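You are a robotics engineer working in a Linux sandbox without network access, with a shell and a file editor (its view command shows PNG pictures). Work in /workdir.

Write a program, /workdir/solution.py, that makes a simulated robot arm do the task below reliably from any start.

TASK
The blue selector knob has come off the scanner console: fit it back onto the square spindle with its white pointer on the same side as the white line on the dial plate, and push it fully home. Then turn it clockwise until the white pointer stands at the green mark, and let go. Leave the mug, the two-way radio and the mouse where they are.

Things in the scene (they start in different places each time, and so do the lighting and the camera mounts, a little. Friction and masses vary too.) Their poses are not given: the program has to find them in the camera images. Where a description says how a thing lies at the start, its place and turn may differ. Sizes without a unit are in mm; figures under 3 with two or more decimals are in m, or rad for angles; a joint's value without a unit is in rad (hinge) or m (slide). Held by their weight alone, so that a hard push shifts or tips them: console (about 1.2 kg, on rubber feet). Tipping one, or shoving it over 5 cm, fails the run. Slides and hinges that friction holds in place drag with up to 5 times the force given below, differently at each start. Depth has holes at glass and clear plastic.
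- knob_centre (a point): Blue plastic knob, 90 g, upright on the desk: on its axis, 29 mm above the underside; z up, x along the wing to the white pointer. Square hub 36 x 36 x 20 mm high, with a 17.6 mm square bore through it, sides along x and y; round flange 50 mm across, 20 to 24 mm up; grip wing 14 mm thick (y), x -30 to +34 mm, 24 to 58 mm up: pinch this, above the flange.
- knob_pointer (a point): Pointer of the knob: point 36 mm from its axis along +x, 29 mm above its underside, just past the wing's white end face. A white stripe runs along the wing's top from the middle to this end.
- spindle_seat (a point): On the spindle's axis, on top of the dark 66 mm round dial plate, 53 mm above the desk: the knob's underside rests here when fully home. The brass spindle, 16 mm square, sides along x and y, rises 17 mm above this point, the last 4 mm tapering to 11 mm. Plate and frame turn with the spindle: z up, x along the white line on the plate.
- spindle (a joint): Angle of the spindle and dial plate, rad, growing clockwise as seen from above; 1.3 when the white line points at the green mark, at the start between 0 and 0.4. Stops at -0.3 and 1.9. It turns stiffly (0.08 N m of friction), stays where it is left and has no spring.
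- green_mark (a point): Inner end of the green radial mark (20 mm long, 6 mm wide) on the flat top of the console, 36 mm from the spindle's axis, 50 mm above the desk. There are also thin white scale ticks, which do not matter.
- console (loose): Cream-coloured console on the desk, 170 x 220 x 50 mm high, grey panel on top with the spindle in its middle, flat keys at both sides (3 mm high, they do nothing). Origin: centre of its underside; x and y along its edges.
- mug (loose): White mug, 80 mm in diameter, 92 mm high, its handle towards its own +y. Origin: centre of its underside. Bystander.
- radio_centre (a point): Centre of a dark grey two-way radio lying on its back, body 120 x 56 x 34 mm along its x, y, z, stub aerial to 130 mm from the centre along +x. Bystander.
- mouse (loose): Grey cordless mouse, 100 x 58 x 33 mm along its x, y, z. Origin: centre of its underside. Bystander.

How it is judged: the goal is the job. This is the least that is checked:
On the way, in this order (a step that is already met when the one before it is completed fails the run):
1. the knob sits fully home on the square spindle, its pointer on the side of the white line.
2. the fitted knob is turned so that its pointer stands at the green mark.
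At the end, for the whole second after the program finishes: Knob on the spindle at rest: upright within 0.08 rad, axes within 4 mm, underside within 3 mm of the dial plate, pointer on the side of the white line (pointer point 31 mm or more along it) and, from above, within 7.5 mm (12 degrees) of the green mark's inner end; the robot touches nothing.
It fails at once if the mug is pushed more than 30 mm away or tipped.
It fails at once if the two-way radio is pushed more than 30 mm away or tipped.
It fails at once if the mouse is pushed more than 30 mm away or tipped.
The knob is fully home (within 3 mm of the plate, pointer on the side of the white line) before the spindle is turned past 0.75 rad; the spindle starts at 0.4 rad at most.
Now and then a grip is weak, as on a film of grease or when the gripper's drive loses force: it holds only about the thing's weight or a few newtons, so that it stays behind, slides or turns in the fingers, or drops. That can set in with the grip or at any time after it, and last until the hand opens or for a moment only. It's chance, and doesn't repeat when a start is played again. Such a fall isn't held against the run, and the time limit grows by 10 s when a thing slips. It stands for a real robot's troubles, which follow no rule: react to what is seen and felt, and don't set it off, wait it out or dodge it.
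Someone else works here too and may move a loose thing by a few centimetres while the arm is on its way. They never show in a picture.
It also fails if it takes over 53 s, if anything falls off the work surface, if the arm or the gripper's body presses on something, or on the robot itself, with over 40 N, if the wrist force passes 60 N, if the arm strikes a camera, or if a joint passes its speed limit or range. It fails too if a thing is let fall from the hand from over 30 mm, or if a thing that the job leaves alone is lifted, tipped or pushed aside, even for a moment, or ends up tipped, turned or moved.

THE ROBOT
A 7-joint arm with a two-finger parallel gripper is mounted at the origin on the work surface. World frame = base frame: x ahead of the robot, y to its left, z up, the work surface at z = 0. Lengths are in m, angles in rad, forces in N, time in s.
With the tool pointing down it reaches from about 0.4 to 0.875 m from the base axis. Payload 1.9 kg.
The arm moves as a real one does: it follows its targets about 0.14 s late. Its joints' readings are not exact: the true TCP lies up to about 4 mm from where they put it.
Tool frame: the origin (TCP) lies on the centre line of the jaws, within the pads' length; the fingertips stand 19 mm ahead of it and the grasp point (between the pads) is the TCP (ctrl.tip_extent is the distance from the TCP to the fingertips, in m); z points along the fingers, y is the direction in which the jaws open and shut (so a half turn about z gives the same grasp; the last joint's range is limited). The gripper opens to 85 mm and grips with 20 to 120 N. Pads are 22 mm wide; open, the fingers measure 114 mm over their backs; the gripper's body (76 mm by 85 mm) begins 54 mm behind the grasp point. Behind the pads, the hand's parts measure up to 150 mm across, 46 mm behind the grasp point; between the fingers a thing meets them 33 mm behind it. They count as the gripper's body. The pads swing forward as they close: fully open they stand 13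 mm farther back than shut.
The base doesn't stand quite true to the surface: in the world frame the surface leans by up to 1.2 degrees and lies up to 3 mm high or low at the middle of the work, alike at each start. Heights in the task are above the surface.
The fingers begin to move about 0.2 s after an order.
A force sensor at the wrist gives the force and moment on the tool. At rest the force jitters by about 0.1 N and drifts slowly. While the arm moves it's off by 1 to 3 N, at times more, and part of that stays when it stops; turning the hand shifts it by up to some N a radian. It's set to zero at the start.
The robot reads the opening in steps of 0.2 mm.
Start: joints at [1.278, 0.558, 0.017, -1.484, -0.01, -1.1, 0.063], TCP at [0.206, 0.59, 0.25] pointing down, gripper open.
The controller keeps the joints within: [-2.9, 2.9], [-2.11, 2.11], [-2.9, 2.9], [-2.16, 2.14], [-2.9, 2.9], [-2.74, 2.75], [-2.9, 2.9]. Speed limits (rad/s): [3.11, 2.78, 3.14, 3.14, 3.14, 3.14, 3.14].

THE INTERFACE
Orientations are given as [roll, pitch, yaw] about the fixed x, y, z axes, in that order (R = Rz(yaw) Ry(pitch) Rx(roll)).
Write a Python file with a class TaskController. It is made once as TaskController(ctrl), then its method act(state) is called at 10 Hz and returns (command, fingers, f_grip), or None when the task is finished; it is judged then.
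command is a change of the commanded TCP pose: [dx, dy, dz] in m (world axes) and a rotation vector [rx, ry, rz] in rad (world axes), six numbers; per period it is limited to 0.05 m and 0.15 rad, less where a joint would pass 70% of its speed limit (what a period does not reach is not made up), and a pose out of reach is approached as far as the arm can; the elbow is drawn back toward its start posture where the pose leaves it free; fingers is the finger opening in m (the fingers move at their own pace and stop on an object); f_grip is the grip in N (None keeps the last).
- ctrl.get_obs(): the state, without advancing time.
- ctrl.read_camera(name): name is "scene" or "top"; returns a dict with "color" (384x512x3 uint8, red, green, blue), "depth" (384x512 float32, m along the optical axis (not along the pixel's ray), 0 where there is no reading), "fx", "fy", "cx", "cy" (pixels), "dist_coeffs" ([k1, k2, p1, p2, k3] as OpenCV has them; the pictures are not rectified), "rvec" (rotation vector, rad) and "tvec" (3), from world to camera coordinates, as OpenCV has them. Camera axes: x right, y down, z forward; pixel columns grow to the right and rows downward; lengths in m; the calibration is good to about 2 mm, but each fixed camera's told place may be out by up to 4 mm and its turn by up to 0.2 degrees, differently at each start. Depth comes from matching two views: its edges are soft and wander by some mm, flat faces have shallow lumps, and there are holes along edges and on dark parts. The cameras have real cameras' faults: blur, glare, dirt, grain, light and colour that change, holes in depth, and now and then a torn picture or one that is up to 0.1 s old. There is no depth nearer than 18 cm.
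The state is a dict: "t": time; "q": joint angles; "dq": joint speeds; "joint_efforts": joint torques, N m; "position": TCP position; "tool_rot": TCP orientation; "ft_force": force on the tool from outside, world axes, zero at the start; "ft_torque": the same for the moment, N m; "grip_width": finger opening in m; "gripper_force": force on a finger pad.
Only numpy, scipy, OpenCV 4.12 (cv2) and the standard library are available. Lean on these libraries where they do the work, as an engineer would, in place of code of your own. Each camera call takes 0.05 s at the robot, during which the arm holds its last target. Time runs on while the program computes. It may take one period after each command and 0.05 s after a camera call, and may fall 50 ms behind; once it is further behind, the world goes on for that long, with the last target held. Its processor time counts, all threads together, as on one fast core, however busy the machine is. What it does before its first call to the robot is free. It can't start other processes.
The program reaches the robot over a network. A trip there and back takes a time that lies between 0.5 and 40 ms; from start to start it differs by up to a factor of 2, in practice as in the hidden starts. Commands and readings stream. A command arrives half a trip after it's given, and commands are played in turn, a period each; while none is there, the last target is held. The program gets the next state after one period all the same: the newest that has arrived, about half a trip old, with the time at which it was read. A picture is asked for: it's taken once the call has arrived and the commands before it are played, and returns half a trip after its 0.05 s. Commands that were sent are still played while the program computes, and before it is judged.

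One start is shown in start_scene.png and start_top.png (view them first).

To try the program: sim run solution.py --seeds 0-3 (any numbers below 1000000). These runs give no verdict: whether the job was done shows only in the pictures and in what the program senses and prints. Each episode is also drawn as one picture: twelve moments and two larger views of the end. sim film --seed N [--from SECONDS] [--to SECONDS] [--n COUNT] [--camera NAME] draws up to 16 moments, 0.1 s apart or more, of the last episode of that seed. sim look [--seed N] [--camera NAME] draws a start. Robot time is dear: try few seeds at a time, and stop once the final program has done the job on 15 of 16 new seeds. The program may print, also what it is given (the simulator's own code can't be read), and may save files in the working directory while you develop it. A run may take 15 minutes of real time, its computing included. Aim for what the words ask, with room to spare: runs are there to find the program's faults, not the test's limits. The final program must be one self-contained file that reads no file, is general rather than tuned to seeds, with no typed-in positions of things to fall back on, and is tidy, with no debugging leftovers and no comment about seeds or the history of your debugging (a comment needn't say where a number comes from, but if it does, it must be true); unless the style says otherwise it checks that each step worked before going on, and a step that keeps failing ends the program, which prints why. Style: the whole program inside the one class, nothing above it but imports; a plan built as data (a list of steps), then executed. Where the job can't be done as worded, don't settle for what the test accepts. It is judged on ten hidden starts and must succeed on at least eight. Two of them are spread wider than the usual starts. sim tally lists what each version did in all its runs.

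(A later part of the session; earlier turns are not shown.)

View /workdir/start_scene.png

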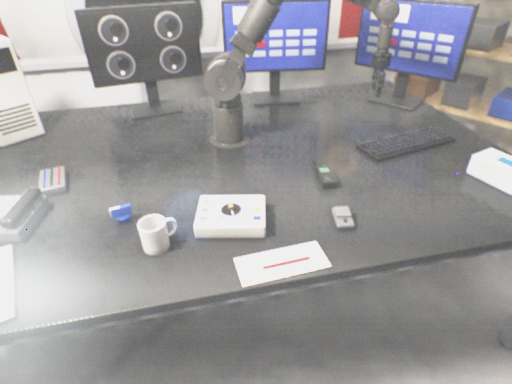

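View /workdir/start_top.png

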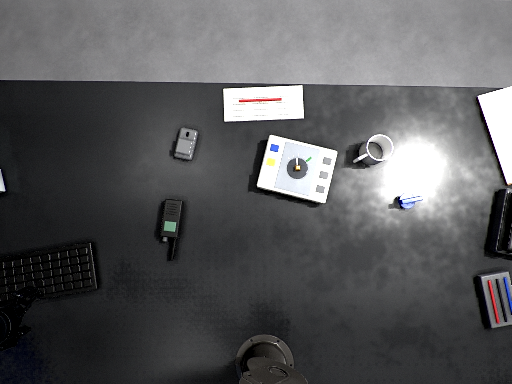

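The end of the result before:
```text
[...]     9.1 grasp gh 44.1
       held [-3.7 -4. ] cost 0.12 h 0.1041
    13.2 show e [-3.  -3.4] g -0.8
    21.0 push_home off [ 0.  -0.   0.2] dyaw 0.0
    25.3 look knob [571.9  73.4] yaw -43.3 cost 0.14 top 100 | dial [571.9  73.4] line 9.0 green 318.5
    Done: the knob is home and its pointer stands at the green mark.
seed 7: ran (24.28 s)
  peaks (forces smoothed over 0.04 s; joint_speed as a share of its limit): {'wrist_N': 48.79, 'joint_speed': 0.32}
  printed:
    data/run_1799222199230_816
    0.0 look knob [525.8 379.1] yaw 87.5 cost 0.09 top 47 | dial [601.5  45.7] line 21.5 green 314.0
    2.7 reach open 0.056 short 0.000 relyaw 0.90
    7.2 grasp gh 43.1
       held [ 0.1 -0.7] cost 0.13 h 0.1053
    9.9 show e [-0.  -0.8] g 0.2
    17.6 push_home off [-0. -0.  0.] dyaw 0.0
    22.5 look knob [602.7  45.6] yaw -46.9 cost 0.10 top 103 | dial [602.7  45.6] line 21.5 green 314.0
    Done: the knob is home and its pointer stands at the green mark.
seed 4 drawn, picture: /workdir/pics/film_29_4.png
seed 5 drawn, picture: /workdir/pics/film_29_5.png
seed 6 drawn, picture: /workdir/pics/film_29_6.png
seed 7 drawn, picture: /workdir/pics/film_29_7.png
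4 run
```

```bash
cd /workdir; cat > pk.py <<'E'
import sys,glob,numpy as np
for f in sorted(glob.glob('data/run_*.log')):
    L=open(f).read().splitlines();F=np.array([np.array(l.split('F[')[1].split(']')[0].split(),float) for l in L]);n=np.linalg.norm(F,axis=1)
    tags=np.array([l.split()[1] for l in L]);print(f[-12:],{str(t):int(n[tags==t].max()) for t in dict.fromkeys(tags) if n[tags==t].max()>6})
E
python3 pk.py; awk '$1>19.3 && $1<24.2' data/run_*_817.log; echo;  awk '$1>6.2 && $1<8.2 || $1>14 && $1<21.4' data/run_*_818.log
```

```text
9213_818.log {'grasp': 10, 'fit': 42, 'push_home': 16, 'turn': 43, 'let_go': 50}
9220_817.log {'grasp': 41, 'lift': 47, 'push_home': 17, 'turn': 39, 'let_go': 47}
9229_819.log {'grasp': 42, 'lift': 36, 'fit': 7, 'push_home': 19, 'turn': 38, 'let_go': 50}
9230_816.log {'grasp': 10, 'push_home': 25, 'turn': 40, 'let_go': 47}
19.34 push_home e[0.1 0.2 0.9] p[556.2   7.  100.3] y0.166/0.166 F[ 0.3  0.5 -0.8] M[ 0.022 -0.001 -0.005] w13.6 g40
19.44 push_home e[0.1 0.2 0.9] p[556.2   7.   99.8] y0.166/0.166 F[-0.2  0.5 -0.9] M[ 0.019  0.005 -0.001] w13.6 g40
19.54 push_home e[0.1 0.2 0.9] p[556.2   7.   99.3] y0.166/0.166 F[ 0.2  0.8 -0.9] M[ 0.026 -0.005 -0.001] w13.6 g40
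19.64 push_home e[0.1 0.2 0.9] p[556.2   7.   98.8] y0.166/0.166 F[ 0.3  0.8 -1. ] M[ 0.028  0.003 -0.003] w13.6 g40
19.74 push_home e[0.1 0.2 0.9] p[556.2   7.   98.3] y0.166/0.166 F[ 0.   0.6 -1.1] M[ 0.031  0.007 -0.005] w13.6 g40
19.84 push_home e[0.1 0.2 0.9] p[556.2   7.   97.8] y0.166/0.166 F[ 0.1  0.6 -0.8] M[ 0.019  0.003 -0.006] w13.6 g40
19.94 push_home e[0.2 0.2 1. ] p[556.2   7.   97.4] y0.166/0.166 F[-0.8  1.8  6.3] M[ 0.122  0.196 -0.019] w13.6 g42
20.04 push_home e[0.2 0.2 1.2] p[556.2   7.   97.3] y0.166/0.166 F[-1.7  1.7 11.1] M[ 0.088  0.402 -0.017] w13.6 g43
20.14 push_home e[0.4 0.1 1.3] p[556.4   6.9  97.3] y0.166/0.166 F[-2.6  2.3 15.5] M[ 0.182  0.571 -0.012] w13.6 g44
20.24 push_home e[0.4 0.1 1.3] p[556.4   6.9  97.3] y0.166/0.166 F[-3.5  2.3 17.4] M[ 0.206  0.722 -0.027] w13.6 g44
20.34 turn e[0.5 0.1 0.6] p[556.5   6.9  97.3] y0.166/0.166 F[-3.5  2.6 22.3] M[ 0.33   0.762 -0.022] w13.0 g93
20.44 turn e[0.5 0.1 0.5] p[556.5   6.9  97.3] y0.154/0.166 F[-3.2  2.7 23.1] M[0.288 0.733 0.023] w13.0 g93
20.54 turn e[0.5 0.1 0.6] p[556.6   6.9  97.3] y0.130/0.160 F[-1.2  1.1 21.9] M[0.044 0.283 0.053] w13.0 g92
20.64 turn e[0.6 0.1 0.6] p[556.6   6.9  97.3] y0.094/0.147 F[-0.2  0.8 21.5] M[-0.07   0.052  0.063] w13.0 g92
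20.74 turn e[ 0.4 -0.6  0.5] p[556.4   6.1  97.2] y0.046/0.123 F[ 2.5  5.4 30.8] M[ 1.101 -0.579  0.091] w13.0 g94
20.84 turn e[ 0.  -0.7  0.3] p[556.1   6.   97.2] y-0.014/0.082 F[ 7.2  8.  37.3] M[ 1.482 -1.456  0.113] w13.0 g96
20.94 turn e[ 0.1 -0.7 -0.1] p[556.1   6.   97.2] y-0.074/0.030 F[ 2.   8.1 38.4] M[ 1.566 -0.46   0.11 ] w13.0 g96
21.04 turn e[ 0.1 -0.7 -0.6] p[556.1   6.   97.2] y-0.134/-0.027 F[ 0.6  8.8 37.4] M[ 1.631 -0.216  0.105] w13.0 g96
21.14 turn e[-0.  -0.7 -0.9] p[556.    6.   97.3] y-0.194/-0.087 F[ 2.7  8.7 32.6] M[ 1.535 -0.509  0.106] w13.0 g95
21.24 turn e[-0.1 -0.7 -1. ] p[556.    6.   97.3] y-0.254/-0.146 F[ 3.8  8.2 27.8] M[ 1.473 -0.748  0.114] w13.0 g94
21.34 turn e[-0.1 -0.7 -1. ] p[555.9   6.   97.3] y-0.314/-0.207 F[ 4.8  8.6 24.6] M[ 1.479 -0.89   0.109] w13.0 g93
21.44 turn e[-0.1 -0.7 -1. ] p[555.9   5.9  97.4] y-0.374/-0.267 F[ 5.4  8.6 25.1] M[ 1.538 -0.917  0.105] w13.0 g93
21.54 turn e[-0.2 -0.6 -1. ] p[555.8   5.9  97.4] y-0.434/-0.327 F[ 4.3  9.  25.3] M[ 1.598 -0.9    0.107] w13.0 g93
21.64 turn e[-0.2 -0.6 -1. ] p[555.8   5.9  97.4] y-0.494/-0.387 F[ 5.   9.2 25.8] M[ 1.656 -0.888  0.108] w13.0 g93
21.74 turn e[-0.2 -0.6 -1. ] p[555.7   5.9  97.4] y-0.554/-0.447 F[ 4.3  9.7 25.7] M[ 1.709 -0.881  0.111] w13.0 g93
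21.84 turn e[-0.3 -0.6 -1. ] p[555.7   5.9  97.4] y-0.614/-0.507 F[ 4.2 10.3 26.5] M[ 1.767 -0.855  0.111] w13.0 g94
21.94 turn e[-0.3 -0.5 -1. ] p[555.6   5.9  97.4] y-0.674/-0.567 F[ 4.5 10.  27.8] M[ 1.809 -0.862  0.113] w13.0 g94
22.04 turn e[-0.3 -0.5 -1. ] p[555.6   5.9  97.4] y-0.734/-0.627 F[ 5.2 11.3 27.7] M[ 1.884 -0.834  0.106] w13.0 g94
22.14 turn e[-0.4 -0.5 -1. ] p[555.6   6.   97.4] y-0.794/-0.687 F[ 4.8 10.4 27.9] M[ 1.922 -0.81   0.11 ] w13.0 g94
22.24 turn e[-0.4 -0.5 -1. ] p[555.5   6.   97.4] y-0.854/-0.747 F[ 5.3 11.3 27.8] M[ 1.988 -0.81   0.102] w13.0 g94
22.34 turn e[-0.4 -0.4 -1. ] p[555.5   6.   97.4] y-0.900/-0.807 F[ 5.4 11.3 28.7] M[ 2.076 -0.789  0.106] w13.0 g94
22.44 turn e[-0.4 -0.4 -1. ] p[555.4   6.   97.4] y-0.925/-0.858 F[ 4.9 12.6 29.8] M[ 2.183 -0.747  0.104] w13.0 g94
22.54 turn e[-0.4 -0.4 -1. ] p[555.4   6.   97.4] y-0.939/-0.895 F[ 4.7 12.3 30.3] M[ 2.184 -0.724  0.104] w13.0 g94
22.64 turn e[-0.5 -0.4 -1.1] p[555.4   6.   97.4] y-0.939/-0.919 F[ 4.3 12.  30.4] M[ 2.189 -0.665  0.103] w13.0 g94
22.74 turn e[-0.5 -0.4 -1.2] p[555.4   6.   97.4] y-0.939/-0.932 F[ 3.8 11.8 30.8] M[ 2.164 -0.619  0.095] w13.0 g94
22.84 let_go e[-0.4 -0.3 -1.3] p[555.5   6.1  97.3] y-0.939/-0.938 F[ 0.6  8.6 41. ] M[1.47  0.091 0.088] w13.0 g96
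22.94 let_go e[-0.2 -0.3 -1.3] p[555.7   6.2  97.2] y-0.939/-0.938 F[-4.8  6.8 47.2] M[1.163 1.245 0.043] w13.0 g98
23.04 let_go e[ 0.4 -0.2 -1.5] p[556.2   6.2  97. ] y-0.939/-0.938 F[ 1.5  3.  26.1] M[ 0.395 -0.12  -0.01 ] w21.1 g13
23.14 let_go e[ 0.5 -0.2 -2.3] p[556.4   6.2  96.2] y-0.939/-0.938 F[1.9 1.2 2.8] M[ 0.078 -0.163 -0.007] w36.1 g1
23.24 let_go e[-0.1 -0.3 -2.9] p[555.8   6.1  95.6] y-0.939/-0.939 F[ 0.1  2.1 16. ] M[ 0.318  0.053 -0.035] w39.9 g8
23.34 let_go e[-0.2 -0.3 -8.4] p[555.7   6.1  95.7] y-0.939/-0.939 F[1.2 0.9 8.4] M[ 0.071 -0.171 -0.015] w40.0 g4
23.44 let_go e[ -0.   -0.3 -18. ] p[555.8   6.1  97.2] y-0.939/-0.939 F[ 1.   0.7 -0.7] M[ 0.031 -0.034 -0.006] w40.0 g0
23.54 let_go e[ -2.   -0.3 -27.3] p[553.9   6.1 104.6] y-0.939/-0.939 F[ 0.5  1.4 -1.4] M[ 0.038 -0.024 -0.023] w40.0 g0
23.64 let_go e[ -5.3  -0.7 -25.3] p[550.5   5.8 117.7] y-0.939/-0.940 F[-0.3  0.5 -1. ] M[ 0.011  0.052 -0.01 ] w40.0 g0
23.74 let_go e[ -3.7  -0.7 -15. ] p[552.2   5.7 133.5] y-0.939/-0.940 F[0.2 0.1 1.2] M[ 0.008 -0.013 -0.01 ] w40.0 g0
23.84 look e[-0.8 -7.3 -4.5] p[554.7   6.7 144.5] y-0.939/-0.939 F[1.  0.7 1.2] M[ 0.017 -0.008 -0.004] w40.0 g0
23.94 look e[  0.6 -20.8  -1.7] p[555.3   8.5 148.4] y-0.939/-0.944 F[ 0.6 -0.3 -0.2] M[-0.031 -0.009 -0.013] w40.0 g0
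24.04 look e[  2.1 -35.4  -2.8] p[554.7  16.6 148.9] y-0.939/-0.949 F[2.6 0.6 0.5] M[-0.054 -0.021 -0.012] w40.0 g0
24.14 look e[  5.4 -47.4  -4.1] p[553.7  34.7 149.7] y-0.939/-0.949 F[2.3 0.2 0.1] M[-0.023 -0.019 -0.02 ] w40.0 g0

6.22 grasp e[-1.2  0.7 -0.1] p[ 632.5 -220.5   49.7] y2.464/2.464 F[-0.  -0.6  0. ] M[-0.027 -0.005 -0.   ] w17.0 g0
6.33 grasp e[-1.6  0.7 -0. ] p[ 632.1 -220.4   49.3] y2.464/2.464 F[-0.3 -0.4  0. ] M[-0.027 -0.004  0.004] w17.0 g0
6.42 grasp e[-1.8  0.8 -0.1] p[ 632.  -220.4   48.7] y2.464/2.464 F[ 0.2 -0.3 -0.2] M[-0.012 -0.005  0.002] w17.0 g0
6.53 grasp e[-1.9  0.9 -0.3] p[ 631.8 -220.3   48. ] y2.464/2.464 F[ 0.4 -0.3 -0.2] M[-0.006 -0.01   0.012] w17.0 g0
6.62 grasp e[-2.2  0.9 -0.4] p[ 631.6 -220.2   47.4] y2.464/2.464 F[ 0.4 -0.2 -0. ] M[-0.023 -0.006  0.008] w17.0 g0
6.72 grasp e[-1.9  0.9 -0.2] p[ 631.8 -220.3   47.1] y2.464/2.464 F[-0.2 -0.9  0.5] M[-0.037  0.001  0.012] w17.0 g0
6.83 grasp e[-0.7  0.5  0.4] p[ 633.  -220.7   47.2] y2.464/2.464 F[ 0.1 -0.7 -0.1] M[-0.033 -0.005  0.006] w17.0 g0
6.92 grasp e[-0.4  0.3  0.6] p[ 633.3 -220.9   46.9] y2.464/2.464 F[-0.2 -0.6 -0.1] M[-0.049  0.037 -0.   ] w17.0 g0
7.03 grasp e[-0.2  0.2  0.7] p[ 633.5 -221.    46.5] y2.464/2.464 F[-0.1 -0.7  0. ] M[-0.047  0.065  0.001] w17.0 g0
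7.12 grasp e[-0.1  0.2  0.7] p[ 633.6 -221.    46. ] y2.464/2.464 F[-0.4 -0.8  0.3] M[-0.056  0.05   0.006] w17.0 g0
7.22 grasp e[0.1 0.1 1.1] p[ 633.8 -221.1   45.9] y2.464/2.464 F[-1.5  0.1  7.1] M[ 0.07   0.326 -0.008] w17.0 g4
7.33 grasp e[ 0.2  0.1 -0.3] p[ 633.9 -221.1   45.9] y2.464/2.464 F[-2.   0.4  9.9] M[ 0.131  0.429 -0.014] w17.0 g5
7.42 grasp e[ 0.2  0.1 -0.3] p[ 633.9 -221.1   46. ] y2.464/2.464 F[-0.9 -0.6  4.2] M[-0.051  0.174 -0.004] w17.0 g2
7.53 grasp e[ 0.2  0.1 -0.2] p[ 633.9 -221.1   46. ] y2.464/2.464 F[-0.2 -1.1  1.2] M[-0.108  0.014 -0.002] w17.0 g1
7.62 grasp e[ 0.3  0.1 -0.1] p[ 634.  -221.1   46.1] y2.464/2.464 F[-1. -1.  1.] M[-0.097  0.178 -0.009] w13.6 g28
7.72 grasp e[ 0.2  0.3 -0.1] p[ 633.9 -220.9   46.2] y2.464/2.464 F[-0.2 -0.8 -0.8] M[-0.057  0.027 -0.005] w13.6 g28
7.83 grasp e[ 0.2  0.4 -0. ] p[ 633.9 -220.8   46.2] y2.464/2.464 F[-0.3 -0.6 -1.5] M[-0.016  0.02  -0.008] w13.6 g27
7.92 lift e[ 0.4  0.3 -3.3] p[ 634.1 -220.9   46.4] y2.464/2.464 F[-0.2 -0.7 -1.5] M[-0.023  0.029 -0.012] w13.6 g27
8.03 lift e[  0.7   0.2 -10. ] p[ 634.4 -220.9   46.6] y2.464/2.464 F[ 0.6 -0.4 -1.3] M[-0.029 -0.042  0.001] w13.6 g27
8.12 lift e[ -1.    0.8 -18.5] p[ 632.7 -220.4   48.6] y2.464/2.464 F[ 0.1 -0.3 -2.4] M[ 0.002  0.039 -0.018] w13.6 g27
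14.07 fit e[0.6 0.5 8.2] p[596.7 -38.9 144.9] y0.480/0.480 F[ 0.2 -0.5 -1.3] M[-0.014 -0.009  0.012] w13.4 g32
14.17 fit e[ 1.2  0.4 10.9] p[597.2 -39.1 142.6] y0.480/0.480 F[-0.2  0.  -0.5] M[-0.003 -0.014  0.   ] w13.4 g32
14.27 fit e[1.  0.3 9.5] p[597.1 -39.1 137.5] y0.480/0.480 F[ 0.6 -0.  -1.5] M[ 0.007 -0.029 -0.01 ] w13.4 g32
14.37 fit e[0.4 0.3 6.4] p[596.5 -39.2 131.5] y0.480/0.480 F[ 0.5 -0.4 -1.6] M[ 0.005 -0.011  0.002] w13.4 g32
14.47 fit e[0.1 0.2 4.1] p[596.2 -39.2 127.1] y0.480/0.480 F[ 0.5 -0.4 -1.4] M[-0.011 -0.006  0.012] w13.4 g32
14.57 fit e[0.1 0.2 2.9] p[596.1 -39.2 124.4] y0.480/0.480 F[ 0.4 -0.2 -1.2] M[ 0.003  0.003 -0.001] w13.4 g32
14.67 fit e[0.1 0.2 2.3] p[596.2 -39.2 122.6] y0.480/0.480 F[ 0.3 -0.1 -1.2] M[ 0.001 -0.005  0.005] w13.4 g32
14.77 fit e[0.2 0.2 1.8] p[596.2 -39.2 121.2] y0.480/0.480 F[ 0.3 -0.3 -0.8] M[-0.011  0.011  0.011] w13.4 g32
14.87 fit e[0.2 0.2 1.4] p[596.2 -39.2 120.1] y0.480/0.480 F[ 0.3 -0.3 -0.7] M[0.01  0.012 0.004] w13.4 g32
14.97 fit e[0.2 0.2 1. ] p[596.2 -39.2 119.2] y0.480/0.480 F[ 0.2 -0.1 -0.7] M[0.007 0.018 0.006] w13.4 g32
15.07 fit e[0.1 0.2 0.8] p[596.2 -39.2 118.5] y0.480/0.480 F[ 0.  -0.1 -0.8] M[-0.001  0.014  0.008] w13.4 g32
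15.17 fit e[0.2 0.2 0.8] p[596.2 -39.3 118. ] y0.480/0.480 F[-0.5  0.2  4.9] M[0.132 0.141 0.009] w13.4 g33
15.27 fit e[0.3 0.1 0.8] p[596.3 -39.3 117.7] y0.480/0.480 F[-2.2  1.2 14. ] M[0.41  0.489 0.019] w13.4 g34
15.37 fit e[0.4 0.  0.6] p[596.4 -39.4 117.4] y0.480/0.480 F[-3.1  1.9 22.6] M[0.636 0.777 0.023] w13.4 g36
15.47 fit e[ 0.5 -0.   0.2] p[596.5 -39.4 117.1] y0.480/0.480 F[-4.4  2.7 30.2] M[0.846 1.014 0.041] w13.4 g37
15.57 fit e[ 0.6 -0.1 -0.5] p[596.6 -39.5 116.9] y0.480/0.481 F[-5.3  3.2 37.1] M[1.045 1.273 0.053] w13.4 g38
15.67 fit e[ 0.7 -0.1 -0.7] p[596.7 -39.5 116.7] y0.480/0.481 F[-6.4  3.5 41.8] M[1.186 1.55  0.046] w13.6 g38
15.77 fit e[ 0.6 -0.1 -0.6] p[596.7 -39.5 116.8] y0.480/0.481 F[-5.1  3.  38. ] M[1.03  1.221 0.044] w13.4 g38
15.87 fit e[ 0.   0.  -9.4] p[596.7 -39.5 116.9] y0.480/0.481 F[-5.3  2.6 31.3] M[0.925 1.291 0.035] w13.4 g37
15.97 fit e[ 3.  -4.2 -7.7] p[597.4 -39.4 118.6] y0.480/0.480 F[ 0.3 -0.7 -1.3] M[-0.03  -0.054  0.001] w13.4 g32
16.07 fit e[ 1.5 -3.3 -5. ] p[595.9 -38.5 121.3] y0.480/0.477 F[ 0.1 -0.3 -1.3] M[ 0.006 -0.006  0.002] w13.4 g32
16.17 fit e[ 0.3 -2.6 -2.6] p[594.7 -37.9 123.7] y0.480/0.476 F[ 0.3 -0.8 -1.5] M[-0.037 -0.024  0.003] w13.4 g32
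16.27 fit e[ 0.3 -1.7 -0. ] p[594.7 -36.9 125.1] y0.480/0.477 F[ 0.7 -0.5 -1.1] M[-0.024 -0.034  0.002] w13.4 g32
16.37 fit e[ 0.  -0.7  2.1] p[594.5 -35.9 125. ] y0.480/0.478 F[ 0.7 -0.2 -1.3] M[-0.028 -0.045 -0.   ] w13.4 g32
16.47 fit e[-0.7  0.3  3.1] p[593.7 -34.9 124.4] y0.480/0.480 F[ 1.1 -0.3 -1. ] M[-0.021 -0.049 -0.001] w13.4 g32
16.57 fit e[-0.5  1.2  3.7] p[594.  -34.  123.7] y0.480/0.481 F[ 1.   0.  -1.7] M[ 0.001 -0.039 -0.007] w13.4 g32
16.67 fit e[0.3 2.1 4.1] p[594.7 -33.1 123.2] y0.480/0.483 F[ 0.4  0.1 -1. ] M[ 0.015 -0.015 -0.01 ] w13.4 g32
16.77 fit e[0.6 2.  3.8] p[595.  -33.2 122.2] y0.480/0.483 F[-0.  -0.4 -0.3] M[-0.017  0.002  0.016] w13.4 g32
16.87 fit e[0.4 1.3 2.6] p[594.8 -33.9 120.4] y0.480/0.482 F[-0.1 -0.4 -0.9] M[-0.005  0.021  0.008] w13.4 g32
16.97 fit e[0.2 0.8 1.5] p[594.6 -34.5 118.9] y0.480/0.481 F[ 0.7 -0.1 -0.8] M[-0.002 -0.012 -0.004] w13.4 g32
17.07 fit e[0.1 0.4 1.1] p[594.5 -34.8 118. ] y0.480/0.480 F[ 0.3 -0.4 -1. ] M[-0.024 -0.007  0.008] w13.4 g32
17.17 fit e[0.1 0.3 1. ] p[594.5 -34.9 117.3] y0.480/0.480 F[ 0.7 -0.4 -1. ] M[ 0.003 -0.009  0.007] w13.4 g32
17.27 fit e[0.1 0.2 1. ] p[594.6 -35.  116.8] y0.480/0.480 F[ 0.7 -0.  -0.9] M[-0.002 -0.018 -0.003] w13.4 g32
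17.37 fit e[0.1 0.2 0.9] p[594.6 -35.  116.2] y0.480/0.480 F[ 0.2 -0.1 -0.9] M[ 0.012 -0.013 -0.005] w13.4 g32
17.47 fit e[0.1 0.2 0.9] p[594.6 -35.  115.7] y0.480/0.480 F[ 0.2 -0.1 -1.3] M[-0.005 -0.024 -0.004] w13.4 g32
17.57 fit e[0.1 0.2 0.8] p[594.6 -35.  115.2] y0.480/0.480 F[ 0.2 -0.3 -1.3] M[-0.017 -0.022 -0.   ] w13.4 g32
17.67 fit e[0.2 0.2 0.9] p[594.6 -35.  114.7] y0.480/0.480 F[ 0.4 -0.1 -1.2] M[ 0.026 -0.07  -0.002] w13.4 g32
17.77 fit e[0.3 0.3 0.9] p[594.7 -34.9 114.2] y0.480/0.480 F[ 1.   0.3 -1.1] M[ 0.066 -0.161  0.007] w13.4 g32
17.87 fit e[0.4 0.3 0.9] p[594.8 -34.9 113.7] y0.480/0.480 F[ 1.5  0.1 -1.7] M[ 0.112 -0.275  0.011] w13.4 g32
17.97 fit e[0.4 0.4 0.9] p[594.8 -34.9 113.2] y0.480/0.480 F[ 1.8  0.6 -1.4] M[ 0.143 -0.33   0.011] w13.4 g32
18.07 fit e[0.4 0.4 0.9] p[594.8 -34.8 112.7] y0.480/0.480 F[ 2.3  0.5 -1. ] M[ 0.162 -0.387  0.011] w13.4 g32
18.17 fit e[0.4 0.4 0.9] p[594.8 -34.9 112.1] y0.480/0.480 F[ 2.2  0.5 -0.9] M[ 0.202 -0.436  0.027] w13.4 g32
18.27 fit e[0.4 0.4 0.9] p[594.8 -34.9 111.6] y0.480/0.480 F[ 2.3  0.8 -1. ] M[ 0.233 -0.48   0.022] w13.4 g32
18.37 fit e[0.4 0.3 0.9] p[594.8 -34.9 111.1] y0.480/0.480 F[ 2.5  1.1 -0.5] M[ 0.266 -0.536  0.018] w13.4 g32
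18.47 fit e[0.4 0.3 0.9] p[594.8 -34.9 110.6] y0.480/0.480 F[ 3.2  1.3 -0.7] M[ 0.285 -0.591  0.016] w13.4 g32
18.57 fit e[0.4 0.3 0.9] p[594.8 -34.9 110.1] y0.480/0.480 F[ 3.4  1.4 -0.6] M[ 0.327 -0.623  0.019] w13.4 g32
18.67 fit e[0.3 0.3 0.9] p[594.8 -34.9 109.6] y0.480/0.480 F[ 3.2  1.3 -0.7] M[ 0.344 -0.653  0.024] w13.4 g32
18.77 fit e[0.3 0.3 0.9] p[594.8 -34.9 109.1] y0.480/0.480 F[ 3.6  1.4 -0.3] M[ 0.359 -0.71   0.028] w13.4 g32
18.87 fit e[0.3 0.3 0.9] p[594.8 -34.9 108.6] y0.480/0.480 F[ 3.7  1.6 -0.5] M[ 0.379 -0.757  0.023] w13.4 g32
18.97 fit e[0.3 0.3 0.9] p[594.8 -34.9 108.1] y0.480/0.480 F[ 3.9  1.8 -0.3] M[ 0.398 -0.774  0.033] w13.4 g32
19.07 fit e[0.2 0.3 0.8] p[594.8 -34.9 107.6] y0.480/0.480 F[ 3.8  1.8 -0.2] M[ 0.403 -0.8    0.034] w13.4 g32
19.17 fit e[0.2 0.3 0.8] p[594.8 -34.9 107.1] y0.480/0.480 F[ 3.7  1.7 -0.3] M[ 0.433 -0.813  0.028] w13.4 g32
19.27 fit e[0.2 0.3 0.8] p[594.8 -34.9 106.6] y0.480/0.480 F[ 4.1  1.8 -0.1] M[ 0.442 -0.823  0.03 ] w13.4 g32
19.37 fit e[0.2 0.3 0.8] p[594.8 -35.  106.1] y0.480/0.480 F[ 4.4  2.1 -0.1] M[ 0.45  -0.853  0.018] w13.4 g32
19.47 fit e[0.1 0.2 0.8] p[594.8 -35.  105.7] y0.480/0.480 F[ 4.3  2.  -0.2] M[ 0.436 -0.851  0.026] w13.4 g32
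19.57 push_home e[0.1 0.2 0.8] p[594.8 -35.  105.2] y0.480/0.480 F[ 4.4  1.8 -0. ] M[ 0.42  -0.837  0.033] w13.4 g32
19.67 push_home e[-0.   0.2  0.8] p[594.8 -35.  104.7] y0.480/0.480 F[ 4.4  2.  -0.3] M[ 0.418 -0.811  0.03 ] w13.4 g32
19.77 push_home e[-0.   0.2  0.8] p[594.8 -35.  104.2] y0.480/0.480 F[ 4.2  2.  -0.2] M[ 0.425 -0.776  0.017] w13.4 g32
19.87 push_home e[-0.1  0.2  0.8] p[594.9 -35.  103.7] y0.480/0.480 F[3.7 1.7 0.1] M[ 0.405 -0.709  0.025] w13.4 g32
19.97 push_home e[-0.1  0.2  0.7] p[594.9 -35.  103.2] y0.480/0.480 F[ 3.4  1.5 -0.2] M[ 0.391 -0.655  0.024] w13.4 g32
20.07 push_home e[-0.1  0.2  0.7] p[594.9 -35.  102.7] y0.480/0.480 F[ 2.9  1.5 -0.3] M[ 0.386 -0.6    0.032] w13.4 g32
20.17 push_home e[-0.1  0.2  0.7] p[594.9 -35.  102.2] y0.480/0.480 F[ 3.   1.5 -0.4] M[ 0.388 -0.556  0.02 ] w13.4 g32
20.27 push_home e[-0.1  0.2  0.7] p[594.9 -35.  101.7] y0.480/0.480 F[ 2.7  1.4 -0.3] M[ 0.375 -0.511  0.02 ] w13.4 g32
20.37 push_home e[-0.   0.2  0.8] p[594.9 -35.1 101.2] y0.480/0.480 F[2.1 1.4 1. ] M[ 0.37  -0.43   0.029] w13.4 g33
20.47 push_home e[0.  0.1 1.1] p[595.  -35.1 101.1] y0.480/0.480 F[0.  2.1 8.2] M[ 0.583 -0.055  0.038] w13.4 g34
20.57 push_home e[0.1 0.1 1.2] p[595.  -35.1 101. ] y0.480/0.480 F[-1.3  2.3 12.1] M[0.674 0.219 0.043] w13.4 g34
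20.67 push_home e[0.1 0.1 1.3] p[595.1 -35.1 101. ] y0.480/0.480 F[-2.6  2.5 14.6] M[0.747 0.417 0.043] w13.4 g35
20.77 push_home e[0.1 0.1 1.3] p[595.1 -35.1 101. ] y0.480/0.480 F[-3.3  2.7 16. ] M[0.776 0.588 0.037] w13.4 g35
20.87 turn e[0.2 0.1 0.5] p[595.1 -35.2 101. ] y0.480/0.480 F[-5.   3.2 21.1] M[0.883 0.888 0.054] w12.8 g81
20.97 turn e[0.2 0.1 0.5] p[595.2 -35.2 101. ] y0.468/0.479 F[-5.8  3.2 22.4] M[0.907 1.03  0.098] w12.8 g82
21.07 turn e[0.2 0.1 0.5] p[595.2 -35.1 101. ] y0.444/0.473 F[-4.2  4.2 21.9] M[1.085 0.725 0.093] w12.8 g82
21.17 turn e[0.2 0.2 0.5] p[595.2 -35.1 101. ] y0.408/0.458 F[-3.6  5.4 21.9] M[1.41  0.679 0.115] w12.8 g81
21.27 turn e[0.  0.2 0.4] p[595.1 -35.1 100.9] y0.360/0.434 F[-0.7 10.2 32.2] M[2.248 0.04  0.198] w12.8 g83
21.37 turn e[-0.4  0.4  0.1] p[594.6 -34.9 100.8] y0.300/0.393 F[ 8.8 13.1 40.3] M[ 2.717 -1.899  0.299] w12.8 g84
```

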